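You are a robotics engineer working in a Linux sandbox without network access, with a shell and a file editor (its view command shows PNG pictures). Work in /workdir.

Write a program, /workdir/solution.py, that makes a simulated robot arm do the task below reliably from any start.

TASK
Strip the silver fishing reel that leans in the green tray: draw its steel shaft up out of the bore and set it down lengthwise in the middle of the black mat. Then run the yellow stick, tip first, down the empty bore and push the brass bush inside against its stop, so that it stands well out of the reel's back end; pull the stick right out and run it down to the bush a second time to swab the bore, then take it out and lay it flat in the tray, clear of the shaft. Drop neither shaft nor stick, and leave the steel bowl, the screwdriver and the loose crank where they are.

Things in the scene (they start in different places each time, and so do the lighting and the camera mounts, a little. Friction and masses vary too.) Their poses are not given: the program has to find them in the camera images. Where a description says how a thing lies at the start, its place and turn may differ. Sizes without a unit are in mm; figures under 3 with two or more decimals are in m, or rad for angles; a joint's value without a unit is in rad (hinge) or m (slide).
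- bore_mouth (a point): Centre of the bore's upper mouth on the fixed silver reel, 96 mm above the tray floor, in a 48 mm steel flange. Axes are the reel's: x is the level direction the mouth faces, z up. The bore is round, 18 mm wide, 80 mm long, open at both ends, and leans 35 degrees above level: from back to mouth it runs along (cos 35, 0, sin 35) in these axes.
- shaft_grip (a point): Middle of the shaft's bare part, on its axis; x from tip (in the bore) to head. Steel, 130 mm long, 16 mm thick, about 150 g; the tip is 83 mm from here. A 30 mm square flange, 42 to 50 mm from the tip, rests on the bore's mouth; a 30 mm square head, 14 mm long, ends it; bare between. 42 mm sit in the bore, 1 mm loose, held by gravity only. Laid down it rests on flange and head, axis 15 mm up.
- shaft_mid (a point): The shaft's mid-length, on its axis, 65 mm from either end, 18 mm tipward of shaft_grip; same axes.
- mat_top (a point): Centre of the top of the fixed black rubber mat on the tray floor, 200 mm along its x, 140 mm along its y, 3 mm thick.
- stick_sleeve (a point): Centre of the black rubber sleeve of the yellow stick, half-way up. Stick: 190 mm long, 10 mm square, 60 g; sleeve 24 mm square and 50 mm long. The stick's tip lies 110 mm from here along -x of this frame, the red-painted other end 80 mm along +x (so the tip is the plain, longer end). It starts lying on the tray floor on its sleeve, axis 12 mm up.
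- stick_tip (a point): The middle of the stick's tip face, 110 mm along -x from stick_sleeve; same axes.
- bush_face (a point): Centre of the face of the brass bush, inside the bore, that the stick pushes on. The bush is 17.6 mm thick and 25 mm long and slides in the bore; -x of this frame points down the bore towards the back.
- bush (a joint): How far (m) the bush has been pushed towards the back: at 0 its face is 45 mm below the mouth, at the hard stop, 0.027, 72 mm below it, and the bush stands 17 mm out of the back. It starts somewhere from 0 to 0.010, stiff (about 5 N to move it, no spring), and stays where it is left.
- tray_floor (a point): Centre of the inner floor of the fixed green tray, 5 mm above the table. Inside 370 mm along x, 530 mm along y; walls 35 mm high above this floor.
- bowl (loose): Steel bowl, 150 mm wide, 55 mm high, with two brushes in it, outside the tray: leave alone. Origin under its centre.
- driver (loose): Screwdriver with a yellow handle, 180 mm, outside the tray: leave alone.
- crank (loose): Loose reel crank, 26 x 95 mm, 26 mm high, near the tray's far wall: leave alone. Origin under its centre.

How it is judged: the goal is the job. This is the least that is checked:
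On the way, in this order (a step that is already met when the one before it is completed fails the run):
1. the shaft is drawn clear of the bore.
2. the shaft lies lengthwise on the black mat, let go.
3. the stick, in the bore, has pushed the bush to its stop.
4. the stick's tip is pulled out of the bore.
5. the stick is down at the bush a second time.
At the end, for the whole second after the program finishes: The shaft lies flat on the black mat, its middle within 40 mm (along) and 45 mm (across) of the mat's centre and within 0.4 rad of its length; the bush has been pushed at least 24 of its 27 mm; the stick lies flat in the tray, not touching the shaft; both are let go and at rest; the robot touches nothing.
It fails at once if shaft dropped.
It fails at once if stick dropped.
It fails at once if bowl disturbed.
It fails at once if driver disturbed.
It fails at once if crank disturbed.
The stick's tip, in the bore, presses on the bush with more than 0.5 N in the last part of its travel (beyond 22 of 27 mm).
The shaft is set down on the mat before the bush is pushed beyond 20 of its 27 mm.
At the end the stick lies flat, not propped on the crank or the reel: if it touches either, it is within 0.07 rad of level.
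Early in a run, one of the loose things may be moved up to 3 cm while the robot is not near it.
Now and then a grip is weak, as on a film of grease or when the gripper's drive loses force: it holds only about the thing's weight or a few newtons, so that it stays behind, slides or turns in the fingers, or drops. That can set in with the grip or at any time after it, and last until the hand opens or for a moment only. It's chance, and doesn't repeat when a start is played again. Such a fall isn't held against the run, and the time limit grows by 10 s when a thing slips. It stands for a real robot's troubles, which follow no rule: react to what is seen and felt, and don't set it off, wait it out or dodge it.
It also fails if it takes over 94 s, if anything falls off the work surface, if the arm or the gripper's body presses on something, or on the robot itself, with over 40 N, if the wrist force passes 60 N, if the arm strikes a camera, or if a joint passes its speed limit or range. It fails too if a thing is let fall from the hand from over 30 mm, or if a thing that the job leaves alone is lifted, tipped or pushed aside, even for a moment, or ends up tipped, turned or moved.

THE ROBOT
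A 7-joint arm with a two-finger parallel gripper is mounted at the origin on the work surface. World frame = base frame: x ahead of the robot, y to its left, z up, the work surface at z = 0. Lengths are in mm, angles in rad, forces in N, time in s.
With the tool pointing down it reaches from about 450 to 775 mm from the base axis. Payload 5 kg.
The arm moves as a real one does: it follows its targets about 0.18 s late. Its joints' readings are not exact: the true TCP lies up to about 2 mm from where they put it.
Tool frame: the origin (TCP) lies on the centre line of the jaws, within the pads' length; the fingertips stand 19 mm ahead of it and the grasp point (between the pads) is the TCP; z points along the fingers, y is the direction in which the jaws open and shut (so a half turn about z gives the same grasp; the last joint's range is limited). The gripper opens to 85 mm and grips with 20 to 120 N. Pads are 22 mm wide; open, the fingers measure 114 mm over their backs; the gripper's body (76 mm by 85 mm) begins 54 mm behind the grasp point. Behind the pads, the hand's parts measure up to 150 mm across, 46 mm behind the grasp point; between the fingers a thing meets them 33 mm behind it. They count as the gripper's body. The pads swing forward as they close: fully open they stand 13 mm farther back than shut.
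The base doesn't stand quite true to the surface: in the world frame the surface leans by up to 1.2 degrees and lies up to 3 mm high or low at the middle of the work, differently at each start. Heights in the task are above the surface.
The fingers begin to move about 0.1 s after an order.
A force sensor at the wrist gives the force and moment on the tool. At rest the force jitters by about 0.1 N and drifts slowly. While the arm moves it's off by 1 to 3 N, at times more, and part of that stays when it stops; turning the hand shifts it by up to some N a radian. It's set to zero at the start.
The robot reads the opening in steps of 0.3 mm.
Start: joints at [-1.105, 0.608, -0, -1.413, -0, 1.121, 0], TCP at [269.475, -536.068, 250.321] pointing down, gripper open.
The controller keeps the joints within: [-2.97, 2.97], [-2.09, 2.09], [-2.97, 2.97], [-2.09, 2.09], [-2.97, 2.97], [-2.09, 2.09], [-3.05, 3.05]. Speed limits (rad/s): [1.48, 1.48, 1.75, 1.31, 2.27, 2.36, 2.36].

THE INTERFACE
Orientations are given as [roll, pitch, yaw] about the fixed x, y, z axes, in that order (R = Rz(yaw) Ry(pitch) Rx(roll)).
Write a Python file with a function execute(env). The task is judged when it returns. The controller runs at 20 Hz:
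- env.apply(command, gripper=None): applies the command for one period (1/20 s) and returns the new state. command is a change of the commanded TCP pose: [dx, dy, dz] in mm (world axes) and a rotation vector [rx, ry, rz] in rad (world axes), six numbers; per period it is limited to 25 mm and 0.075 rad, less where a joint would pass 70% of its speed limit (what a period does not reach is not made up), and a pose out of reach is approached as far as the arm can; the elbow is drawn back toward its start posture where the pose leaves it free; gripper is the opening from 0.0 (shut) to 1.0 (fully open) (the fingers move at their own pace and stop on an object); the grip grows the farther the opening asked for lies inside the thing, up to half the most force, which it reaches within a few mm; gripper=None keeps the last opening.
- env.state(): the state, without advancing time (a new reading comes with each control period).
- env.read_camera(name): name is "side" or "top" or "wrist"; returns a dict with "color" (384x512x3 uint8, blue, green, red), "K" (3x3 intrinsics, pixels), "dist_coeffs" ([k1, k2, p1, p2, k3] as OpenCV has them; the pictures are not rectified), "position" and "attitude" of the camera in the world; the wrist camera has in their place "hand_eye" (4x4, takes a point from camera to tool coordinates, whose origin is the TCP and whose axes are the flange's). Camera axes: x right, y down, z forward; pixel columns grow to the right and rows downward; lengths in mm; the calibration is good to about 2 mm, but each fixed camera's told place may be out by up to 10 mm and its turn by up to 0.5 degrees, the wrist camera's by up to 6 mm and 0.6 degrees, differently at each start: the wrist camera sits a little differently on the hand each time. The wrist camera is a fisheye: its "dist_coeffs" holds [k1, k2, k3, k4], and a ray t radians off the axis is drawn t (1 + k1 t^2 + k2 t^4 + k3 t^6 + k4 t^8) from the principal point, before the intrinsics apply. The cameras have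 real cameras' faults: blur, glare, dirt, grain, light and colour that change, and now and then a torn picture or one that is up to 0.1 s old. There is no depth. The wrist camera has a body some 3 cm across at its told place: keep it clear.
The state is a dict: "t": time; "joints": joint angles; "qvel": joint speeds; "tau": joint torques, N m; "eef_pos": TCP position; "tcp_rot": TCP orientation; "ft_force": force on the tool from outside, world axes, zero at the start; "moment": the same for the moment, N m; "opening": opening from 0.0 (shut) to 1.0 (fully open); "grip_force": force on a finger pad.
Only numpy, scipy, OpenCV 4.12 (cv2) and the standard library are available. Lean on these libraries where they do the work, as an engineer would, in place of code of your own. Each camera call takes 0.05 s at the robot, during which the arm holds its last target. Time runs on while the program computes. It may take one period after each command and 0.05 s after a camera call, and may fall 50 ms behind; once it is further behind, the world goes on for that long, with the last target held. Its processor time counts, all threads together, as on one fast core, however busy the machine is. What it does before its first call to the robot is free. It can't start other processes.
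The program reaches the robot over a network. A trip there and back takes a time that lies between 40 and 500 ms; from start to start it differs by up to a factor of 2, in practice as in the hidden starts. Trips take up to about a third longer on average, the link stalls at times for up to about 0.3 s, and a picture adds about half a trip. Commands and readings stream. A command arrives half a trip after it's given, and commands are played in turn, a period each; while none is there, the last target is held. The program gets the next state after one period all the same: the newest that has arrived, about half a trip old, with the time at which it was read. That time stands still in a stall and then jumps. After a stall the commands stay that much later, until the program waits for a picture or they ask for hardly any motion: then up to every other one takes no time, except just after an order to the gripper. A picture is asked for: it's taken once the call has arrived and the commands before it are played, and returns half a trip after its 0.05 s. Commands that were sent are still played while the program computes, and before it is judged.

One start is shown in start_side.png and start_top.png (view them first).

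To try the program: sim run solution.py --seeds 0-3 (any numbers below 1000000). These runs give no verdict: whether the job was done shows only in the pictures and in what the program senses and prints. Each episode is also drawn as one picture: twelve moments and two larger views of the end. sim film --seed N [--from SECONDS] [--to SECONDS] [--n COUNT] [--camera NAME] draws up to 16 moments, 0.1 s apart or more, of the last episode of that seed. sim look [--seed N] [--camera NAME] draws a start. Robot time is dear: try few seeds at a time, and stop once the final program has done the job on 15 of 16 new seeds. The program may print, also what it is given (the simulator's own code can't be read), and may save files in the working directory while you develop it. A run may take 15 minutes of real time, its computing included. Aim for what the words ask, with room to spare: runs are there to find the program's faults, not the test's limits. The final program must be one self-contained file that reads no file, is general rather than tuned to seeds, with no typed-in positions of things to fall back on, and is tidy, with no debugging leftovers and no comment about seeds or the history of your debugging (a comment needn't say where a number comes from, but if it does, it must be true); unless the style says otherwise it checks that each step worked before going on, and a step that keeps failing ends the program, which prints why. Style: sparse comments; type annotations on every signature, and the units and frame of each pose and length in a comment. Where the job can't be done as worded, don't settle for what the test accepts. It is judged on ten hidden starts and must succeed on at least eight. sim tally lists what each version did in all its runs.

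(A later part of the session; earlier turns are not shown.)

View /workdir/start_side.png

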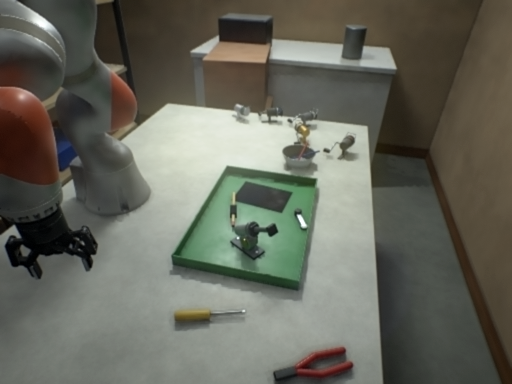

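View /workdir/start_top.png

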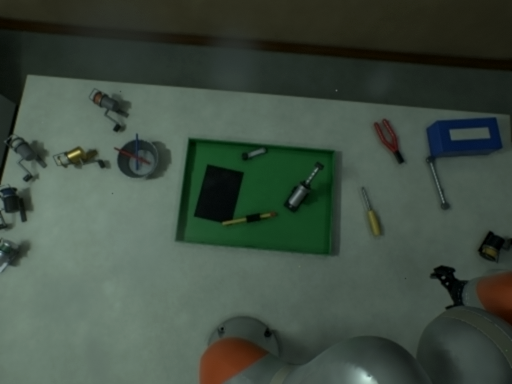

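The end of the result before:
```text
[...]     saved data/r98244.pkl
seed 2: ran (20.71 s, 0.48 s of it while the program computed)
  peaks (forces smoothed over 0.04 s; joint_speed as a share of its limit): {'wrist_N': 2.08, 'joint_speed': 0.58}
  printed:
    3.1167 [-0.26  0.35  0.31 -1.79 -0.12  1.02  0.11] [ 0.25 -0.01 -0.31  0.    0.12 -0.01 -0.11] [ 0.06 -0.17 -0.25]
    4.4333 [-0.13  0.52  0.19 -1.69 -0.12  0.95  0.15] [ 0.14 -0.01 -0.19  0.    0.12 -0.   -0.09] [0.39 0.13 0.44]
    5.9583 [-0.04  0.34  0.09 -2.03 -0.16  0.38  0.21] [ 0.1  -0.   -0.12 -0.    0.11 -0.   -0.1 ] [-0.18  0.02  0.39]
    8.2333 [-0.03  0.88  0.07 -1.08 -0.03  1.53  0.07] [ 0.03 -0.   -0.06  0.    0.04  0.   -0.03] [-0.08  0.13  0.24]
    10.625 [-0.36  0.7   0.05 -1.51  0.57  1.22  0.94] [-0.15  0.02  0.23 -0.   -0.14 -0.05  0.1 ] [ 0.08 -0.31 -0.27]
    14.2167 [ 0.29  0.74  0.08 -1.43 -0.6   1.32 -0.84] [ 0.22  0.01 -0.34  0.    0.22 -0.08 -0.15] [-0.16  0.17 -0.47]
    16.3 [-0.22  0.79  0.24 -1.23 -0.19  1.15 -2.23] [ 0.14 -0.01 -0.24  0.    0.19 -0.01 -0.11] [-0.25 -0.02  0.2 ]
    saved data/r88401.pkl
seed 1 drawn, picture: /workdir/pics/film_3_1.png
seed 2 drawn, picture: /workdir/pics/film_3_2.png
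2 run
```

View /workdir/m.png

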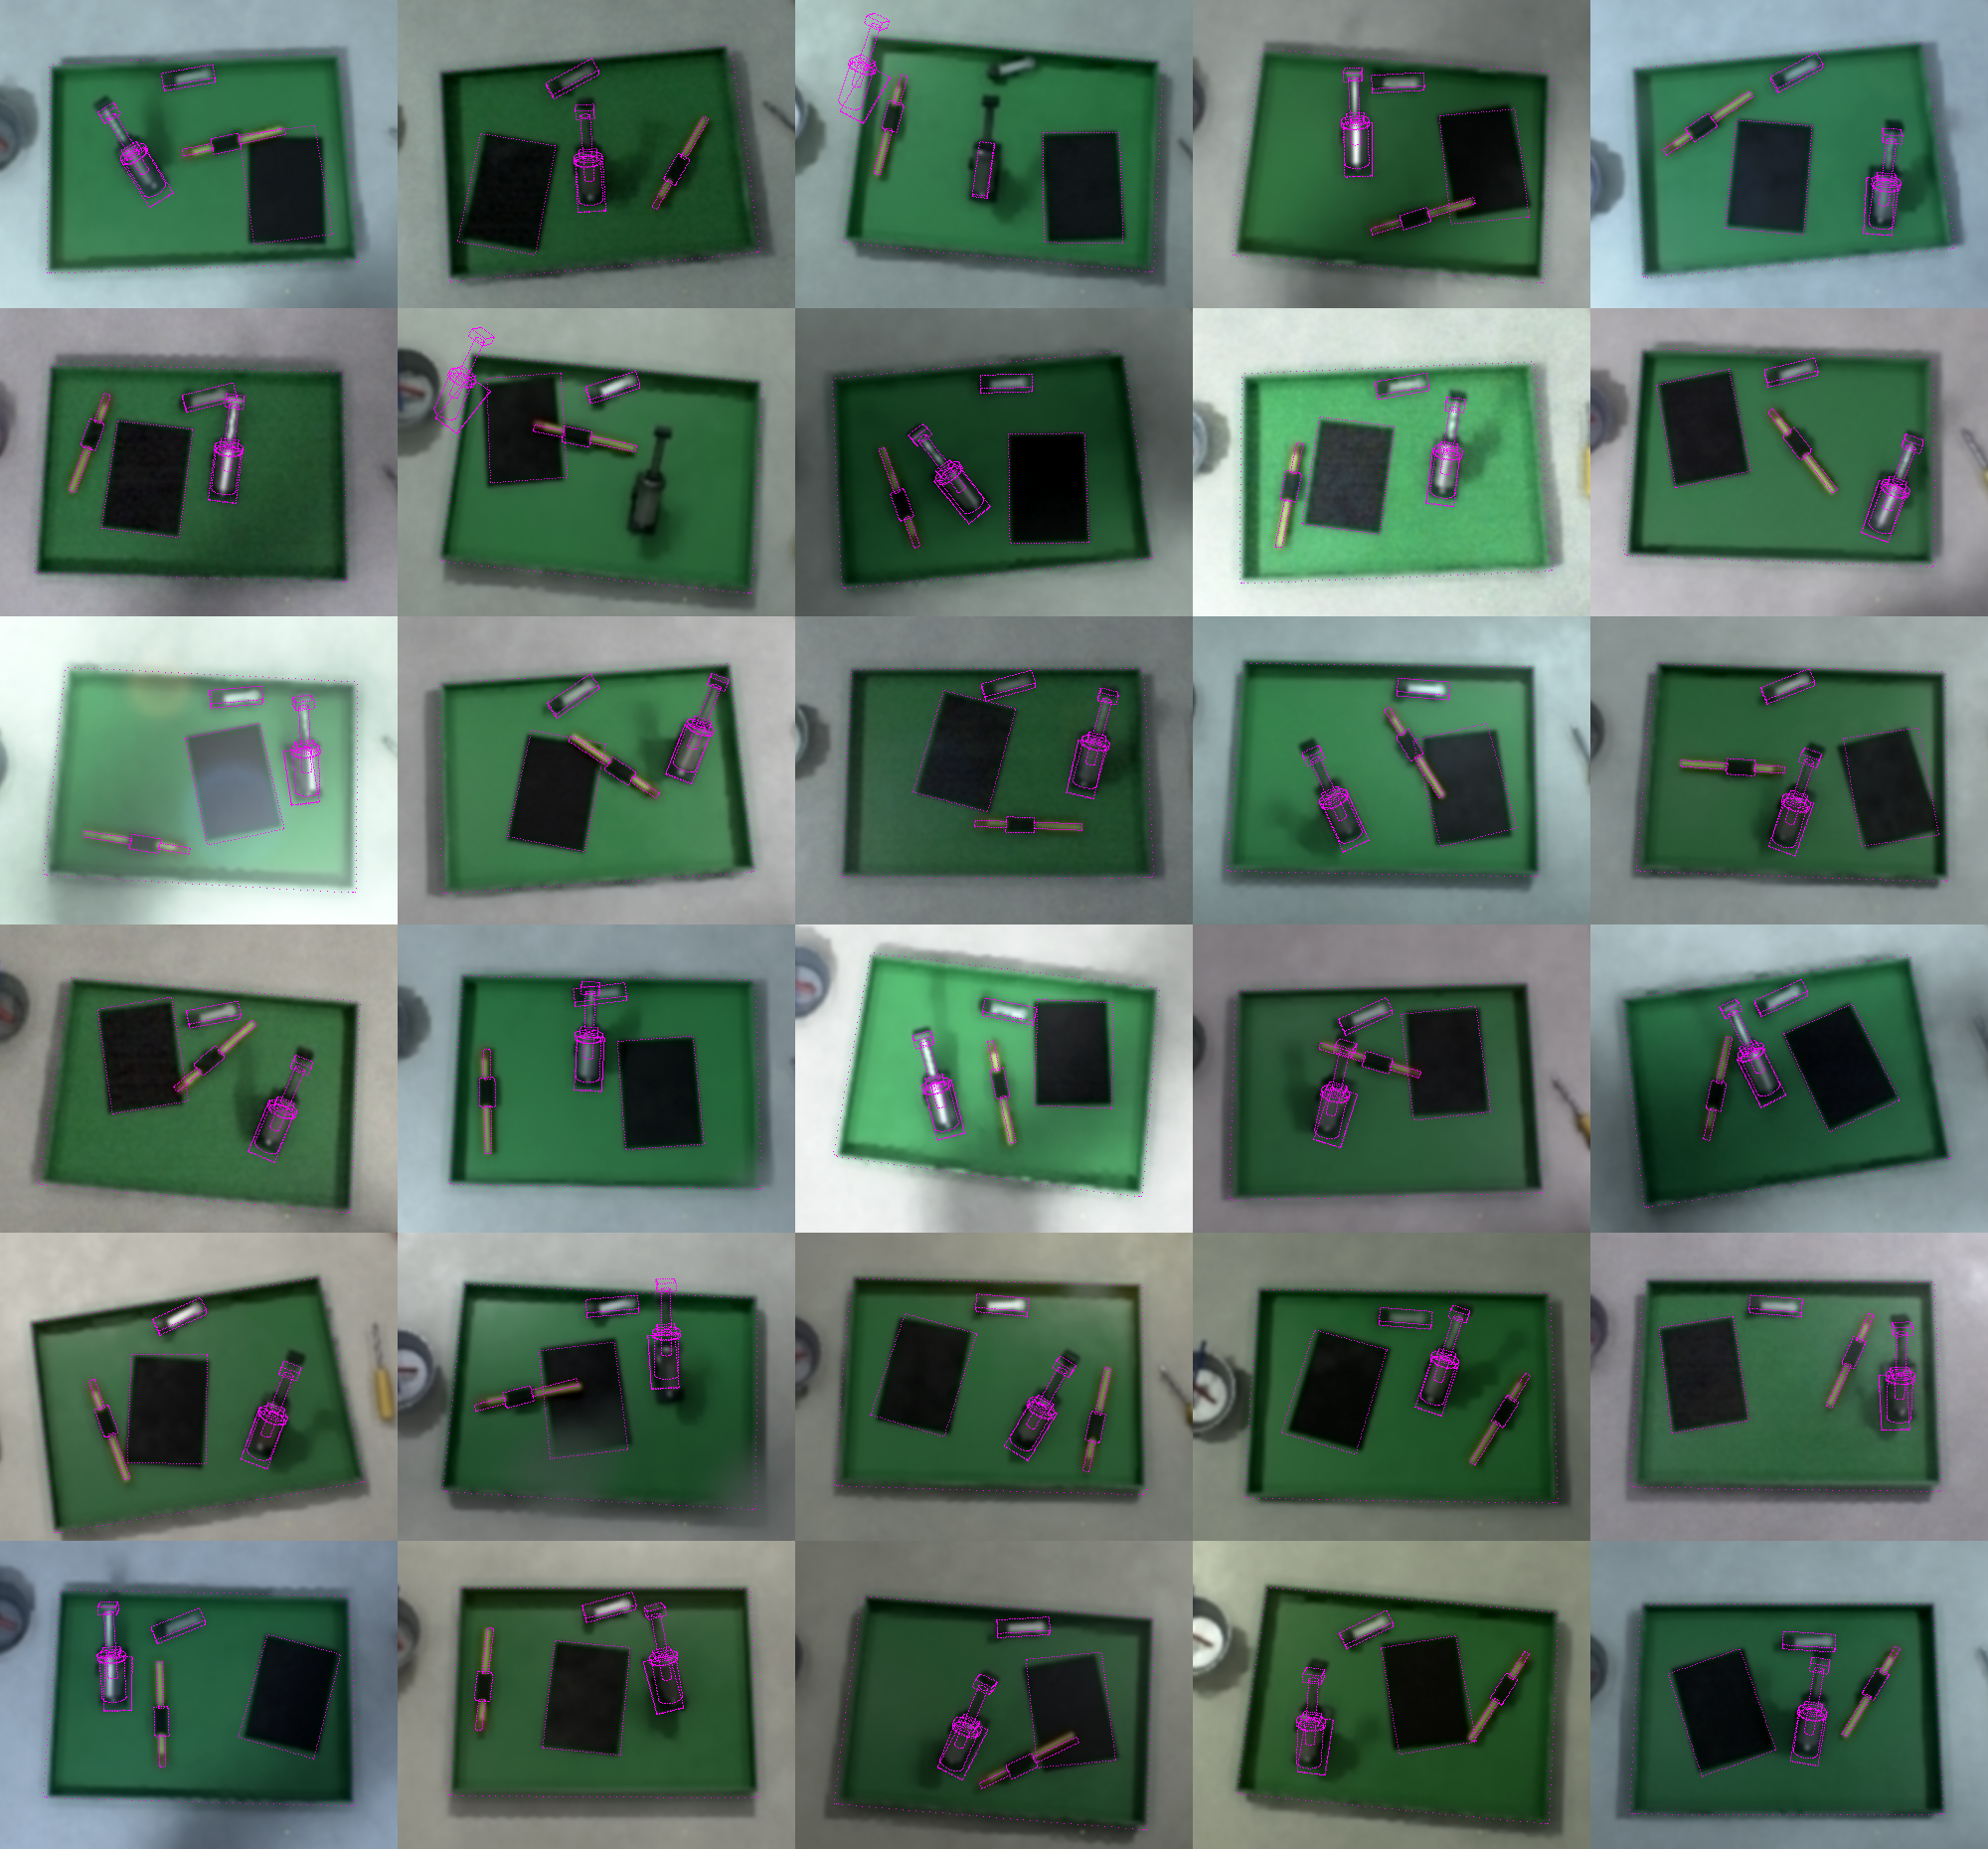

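```bash
cd /workdir; cat > dev/common.py <<'E'
import pickle,time,sys,glob
exec(''.join(open(n).read() for n in sorted(glob.glob('src/*.py'))))
np.set_printoptions(precision=2,suppress=True,linewidth=200);cv2.setNumThreads(1)
def draw(v,bodies,z=2,box=None,gain=True):
    im=v.image
    if gain: im=255*(im/np.percentile(im,97)).clip(0,1)**0.7
    im=cv2.resize(im,None,fx=z,fy=z,interpolation=cv2.INTER_CUBIC).clip(0,255).astype(np.uint8)
    eye=v.camera[:3,3]
    for b in bodies:
        p,_=b.shape.edges(transform(inv(b.pose),eye));p=transform(b.pose,p)
        for o in {*bodies,v.hand or b}: p=p[~o.hides(eye,p)]
        for u in v.project(p): cv2.circle(im,tuple(np.round((u+.5)*z-.5).clip(-1e4,1e4).astype(int)),int(z>3),(255,0,255),-1)
    return im
def crop(im,u,z,w,h):
    x=int(np.clip(u[0]*z-w/2,0,im.shape[1]-w));y=int(np.clip(u[1]*z-h/2,0,im.shape[0]-h));return im[y:y+h,x:x+w]
def tile(t,n,name='m.png'):
    t=list(t)
    while len(t)%n:t.append(t[0]*0)
    cv2.imwrite(name,np.vstack([np.hstack(t[i:i+n]) for i in range(0,len(t),n)]))
def toolof(s): return pose(s['eef_pos'],Rotation.from_euler('xyz',s['tcp_rot']).as_rotvec())
def dev(l): return difference(pose(),inv(l.nominal)@l.value)*[1,1,1,57.3,57.3,57.3]
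E
cat > dev/t2.py <<'E'
exec(open('dev/common.py').read())
def load(f,usehand=False):
    pics,log,_=pickle.load(open(f,'rb'))
    c=pics[0][1]
    v=View(c,[Link(pose(c['position'],Rotation.from_euler('xyz',c['attitude']).as_rotvec()),np.zeros(6))])
    F=find_tray(v);fl=Link(F,(30,30,3,.015,.015,.1));P=Plan(v,F)
    B=lambda sh,r,z:Body(sh,fl,Link(flat_pose(r[1],r[2],z,r[3]),(20,20,0,0,0,.2)))
    mb=B(MAT,P.search(MAT_PATTERN,np.radians(np.arange(-90,90,5))),3)
    sb=B(STICK,P.search(STICK_PATTERN,np.radians(np.arange(-180,180,4))),12)
    rb=B(REEL,Plan(v,F,[mb,sb]).search(REEL_PATTERN,np.radians(np.arange(-90,90,4))),96)
    sh=Body(SHAFT,*rb.chain,Link(BORE,(.4,.6,.6,.05,.03,.04)),Link(pose((41,0,0)),np.zeros(6)))
    tb=Body(TRAY,fl)
    mount=Link(pics[1][1]['hand_eye'],(3,3,3,.006,.006,.006))
    views=[]
    for n,c,s in pics[1:]:
        l=Link(toolof(s),(.4,.4,.4,.001,.001,.001));views.append(View(c,[l,mount],Body(hand_shape(85*s['opening']),l)))
    allb=[tb,mb,sb,rb,sh]
    t=time.time()
    fit([(views[0],tb)],[fl],allb,(12,8,4))
    fit([(views[0],b) for b in allb],[fl,mb.link,sb.link,rb.link],allb,(8,5,3))
    fit([(v,b) for v in views[:7] for b in (tb,mb)],[fl,mount,mb.link],allb,(10,6,3))
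    fit([(v,b) for v in views[:7] for b in (sb,rb,sh)],[sb.link,rb.link],allb,(10,6))
    links=[fl,mount,mb.link,sb.link,rb.link,sh.chain[2]]+[v.chain[0] for v in views[:7]]
    fit([(v,b) for v in views[:7] for b in allb+[v.hand]*usehand],links,allb,(4,3,2,2))
    print(time.time()-t, pics[1][1]['K'].ravel(),pics[1][1]['hand_eye'][:3,3])
    for l in links: print(dev(l))
    for v in views[:7]:
        ms=[Match(v,b,allb,2) for b in allb+[v.hand]]
        print([(m.expected,round(m.support(),2),round(float(np.median(abs(m.errors()))),2) if len(m.points) else 0) for m in ms])
    return views,allb,links
if __name__=='__main__':
  for k,f in enumerate(['data/r98244.pkl','data/r88401.pkl']):
    views,allb,_=load(f)
    tile([crop(draw(v,allb,4),v.project(transform(allb[3].pose,(15,0,-10))),4,660,720) for v in views[1:7]],3,f'm{k+1}.png')
    if k==1: tile([draw(v,allb+[v.hand]) for v in (views[0],views[4],views[7],views[8])],2)
E
python3 dev/t2.py
```

View /workdir/m.png

View /workdir/m1.png

```text
0.7164747714996338 [212.12   0.   252.67   0.   212.38 190.9    0.     0.     1.  ] [  79.21   13.71 -123.79]
[  5.69 -11.85  -1.34  -0.02   0.98  -0.06]
[ 1.36 -1.78  0.02  0.18  0.36 -0.44]
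[-10.42   0.2    0.     0.     0.     1.9 ]
[-16.3   -9.89   0.     0.     0.     3.07]
[21.06 -3.09  0.   -0.   -0.    3.87]
[-0.19  4.47  0.38  4.7  -1.16  2.76]
[-0.32 -0.15 -0.24 -0.01  0.   -0.03]
[0.36 0.32 0.01 0.02 0.01 0.01]
[-0.09  0.19 -0.44 -0.01  0.01 -0.01]
[ 0.17 -0.1   0.01  0.01  0.01 -0.01]
[-0.2  -0.08  0.31 -0.01 -0.02 -0.02]
[ 0.09  0.07  0.26 -0.02 -0.05  0.03]
[ 0.01 -0.23  0.09  0.01  0.04  0.02]
[(150, 1.0, 0.2), (136, 1.0, 0.36), (172, 0.45, 0.14), (247, 0.63, 0.76), (187, 0.54, 0.78), (38, 0.63, 1.15)]
[(103, 0.93, 0.4), (59, 1.0, 0.34), (167, 0.43, 0.48), (168, 0.58, 0.62), (151, 0.38, 0.62), (38, 0.61, 1.07)]
[(90, 1.0, 0.43), (34, 1.0, 0.51), (133, 0.45, 0.18), (108, 0.59, 1.03), (156, 0.41, 0.64), (38, 0.37, 1.17)]
[(109, 0.94, 0.23), (63, 1.0, 0.53), (166, 0.19, 1.78), (149, 0.47, 0.6), (153, 0.32, 0.83), (38, 0.42, 1.1)]
[(90, 0.97, 0.27), (68, 1.0, 0.31), (79, 0.41, 0.46), (223, 0.4, 0.64), (180, 0.32, 0.91), (38, 0.37, 1.16)]
[(115, 0.95, 0.34), (130, 1.0, 0.5), (137, 0.34, 0.37), (246, 0.51, 0.92), (173, 0.49, 0.67), (38, 0.55, 0.98)]
[(113, 0.99, 0.39), (132, 0.98, 0.45), (166, 0.4, 0.51), (228, 0.56, 0.66), (169, 0.33, 0.72), (38, 0.55, 1.02)]
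0.7226624488830566 [212.12   0.   252.67   0.   212.38 190.9    0.     0.     1.  ] [  79.22   13.7  -123.78]
[-7.5   2.04 -2.11  0.73 -0.02 -0.19]
[-3.13 -4.17 -3.47 -0.06  0.02 -0.77]
[ 0.82 -7.91 -0.   -0.   -0.   -0.32]
[ -4.53 -13.13   0.     0.    -0.     0.43]
[13.35 -3.15 -0.    0.   -0.   -1.83]
[-1.74 -0.05  0.06  0.8   1.08  1.27]
[ 0.01 -0.06 -0.13  0.    0.01 -0.  ]
[ 0.16  0.07  0.04 -0.   -0.02 -0.01]
[ 0.32  0.11 -0.14 -0.03  0.04 -0.02]
[-0.4  -0.    0.42  0.03 -0.03  0.03]
[ 0.02  0.   -0.06  0.02 -0.02  0.  ]
[ 0.35 -0.11 -0.32 -0.03 -0.03 -0.  ]
[-0.37 -0.07  0.14  0.    0.03 -0.02]
[(147, 1.0, 0.12), (140, 1.0, 0.06), (171, 1.0, 0.31), (164, 0.62, 0.81), (149, 0.84, 0.36), (42, 0.67, 0.87)]
[(105, 1.0, 0.11), (119, 1.0, 0.05), (171, 1.0, 0.35), (172, 0.72, 0.68), (144, 0.77, 0.5), (42, 0.55, 0.79)]
[(95, 1.0, 0.11), (72, 1.0, 0.08), (135, 1.0, 0.31), (107, 0.59, 0.79), (148, 0.82, 0.42), (42, 0.55, 0.7)]
[(115, 1.0, 0.1), (140, 0.99, 0.09), (168, 0.99, 0.45), (140, 0.75, 0.73), (111, 0.84, 0.42), (42, 0.48, 0.74)]
[(113, 1.0, 0.29), (108, 0.99, 0.2), (123, 1.0, 0.3), (226, 0.59, 0.91), (166, 0.63, 0.68), (42, 0.5, 0.98)]
[(115, 1.0, 0.19), (90, 1.0, 0.14), (107, 0.98, 0.42), (244, 0.49, 0.78), (166, 0.64, 0.62), (42, 0.57, 0.86)]
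[(96, 0.99, 0.19), (94, 1.0, 0.12), (176, 1.0, 0.33), (176, 0.68, 0.63), (164, 0.86, 0.43), (42, 0.57, 0.76)]
```

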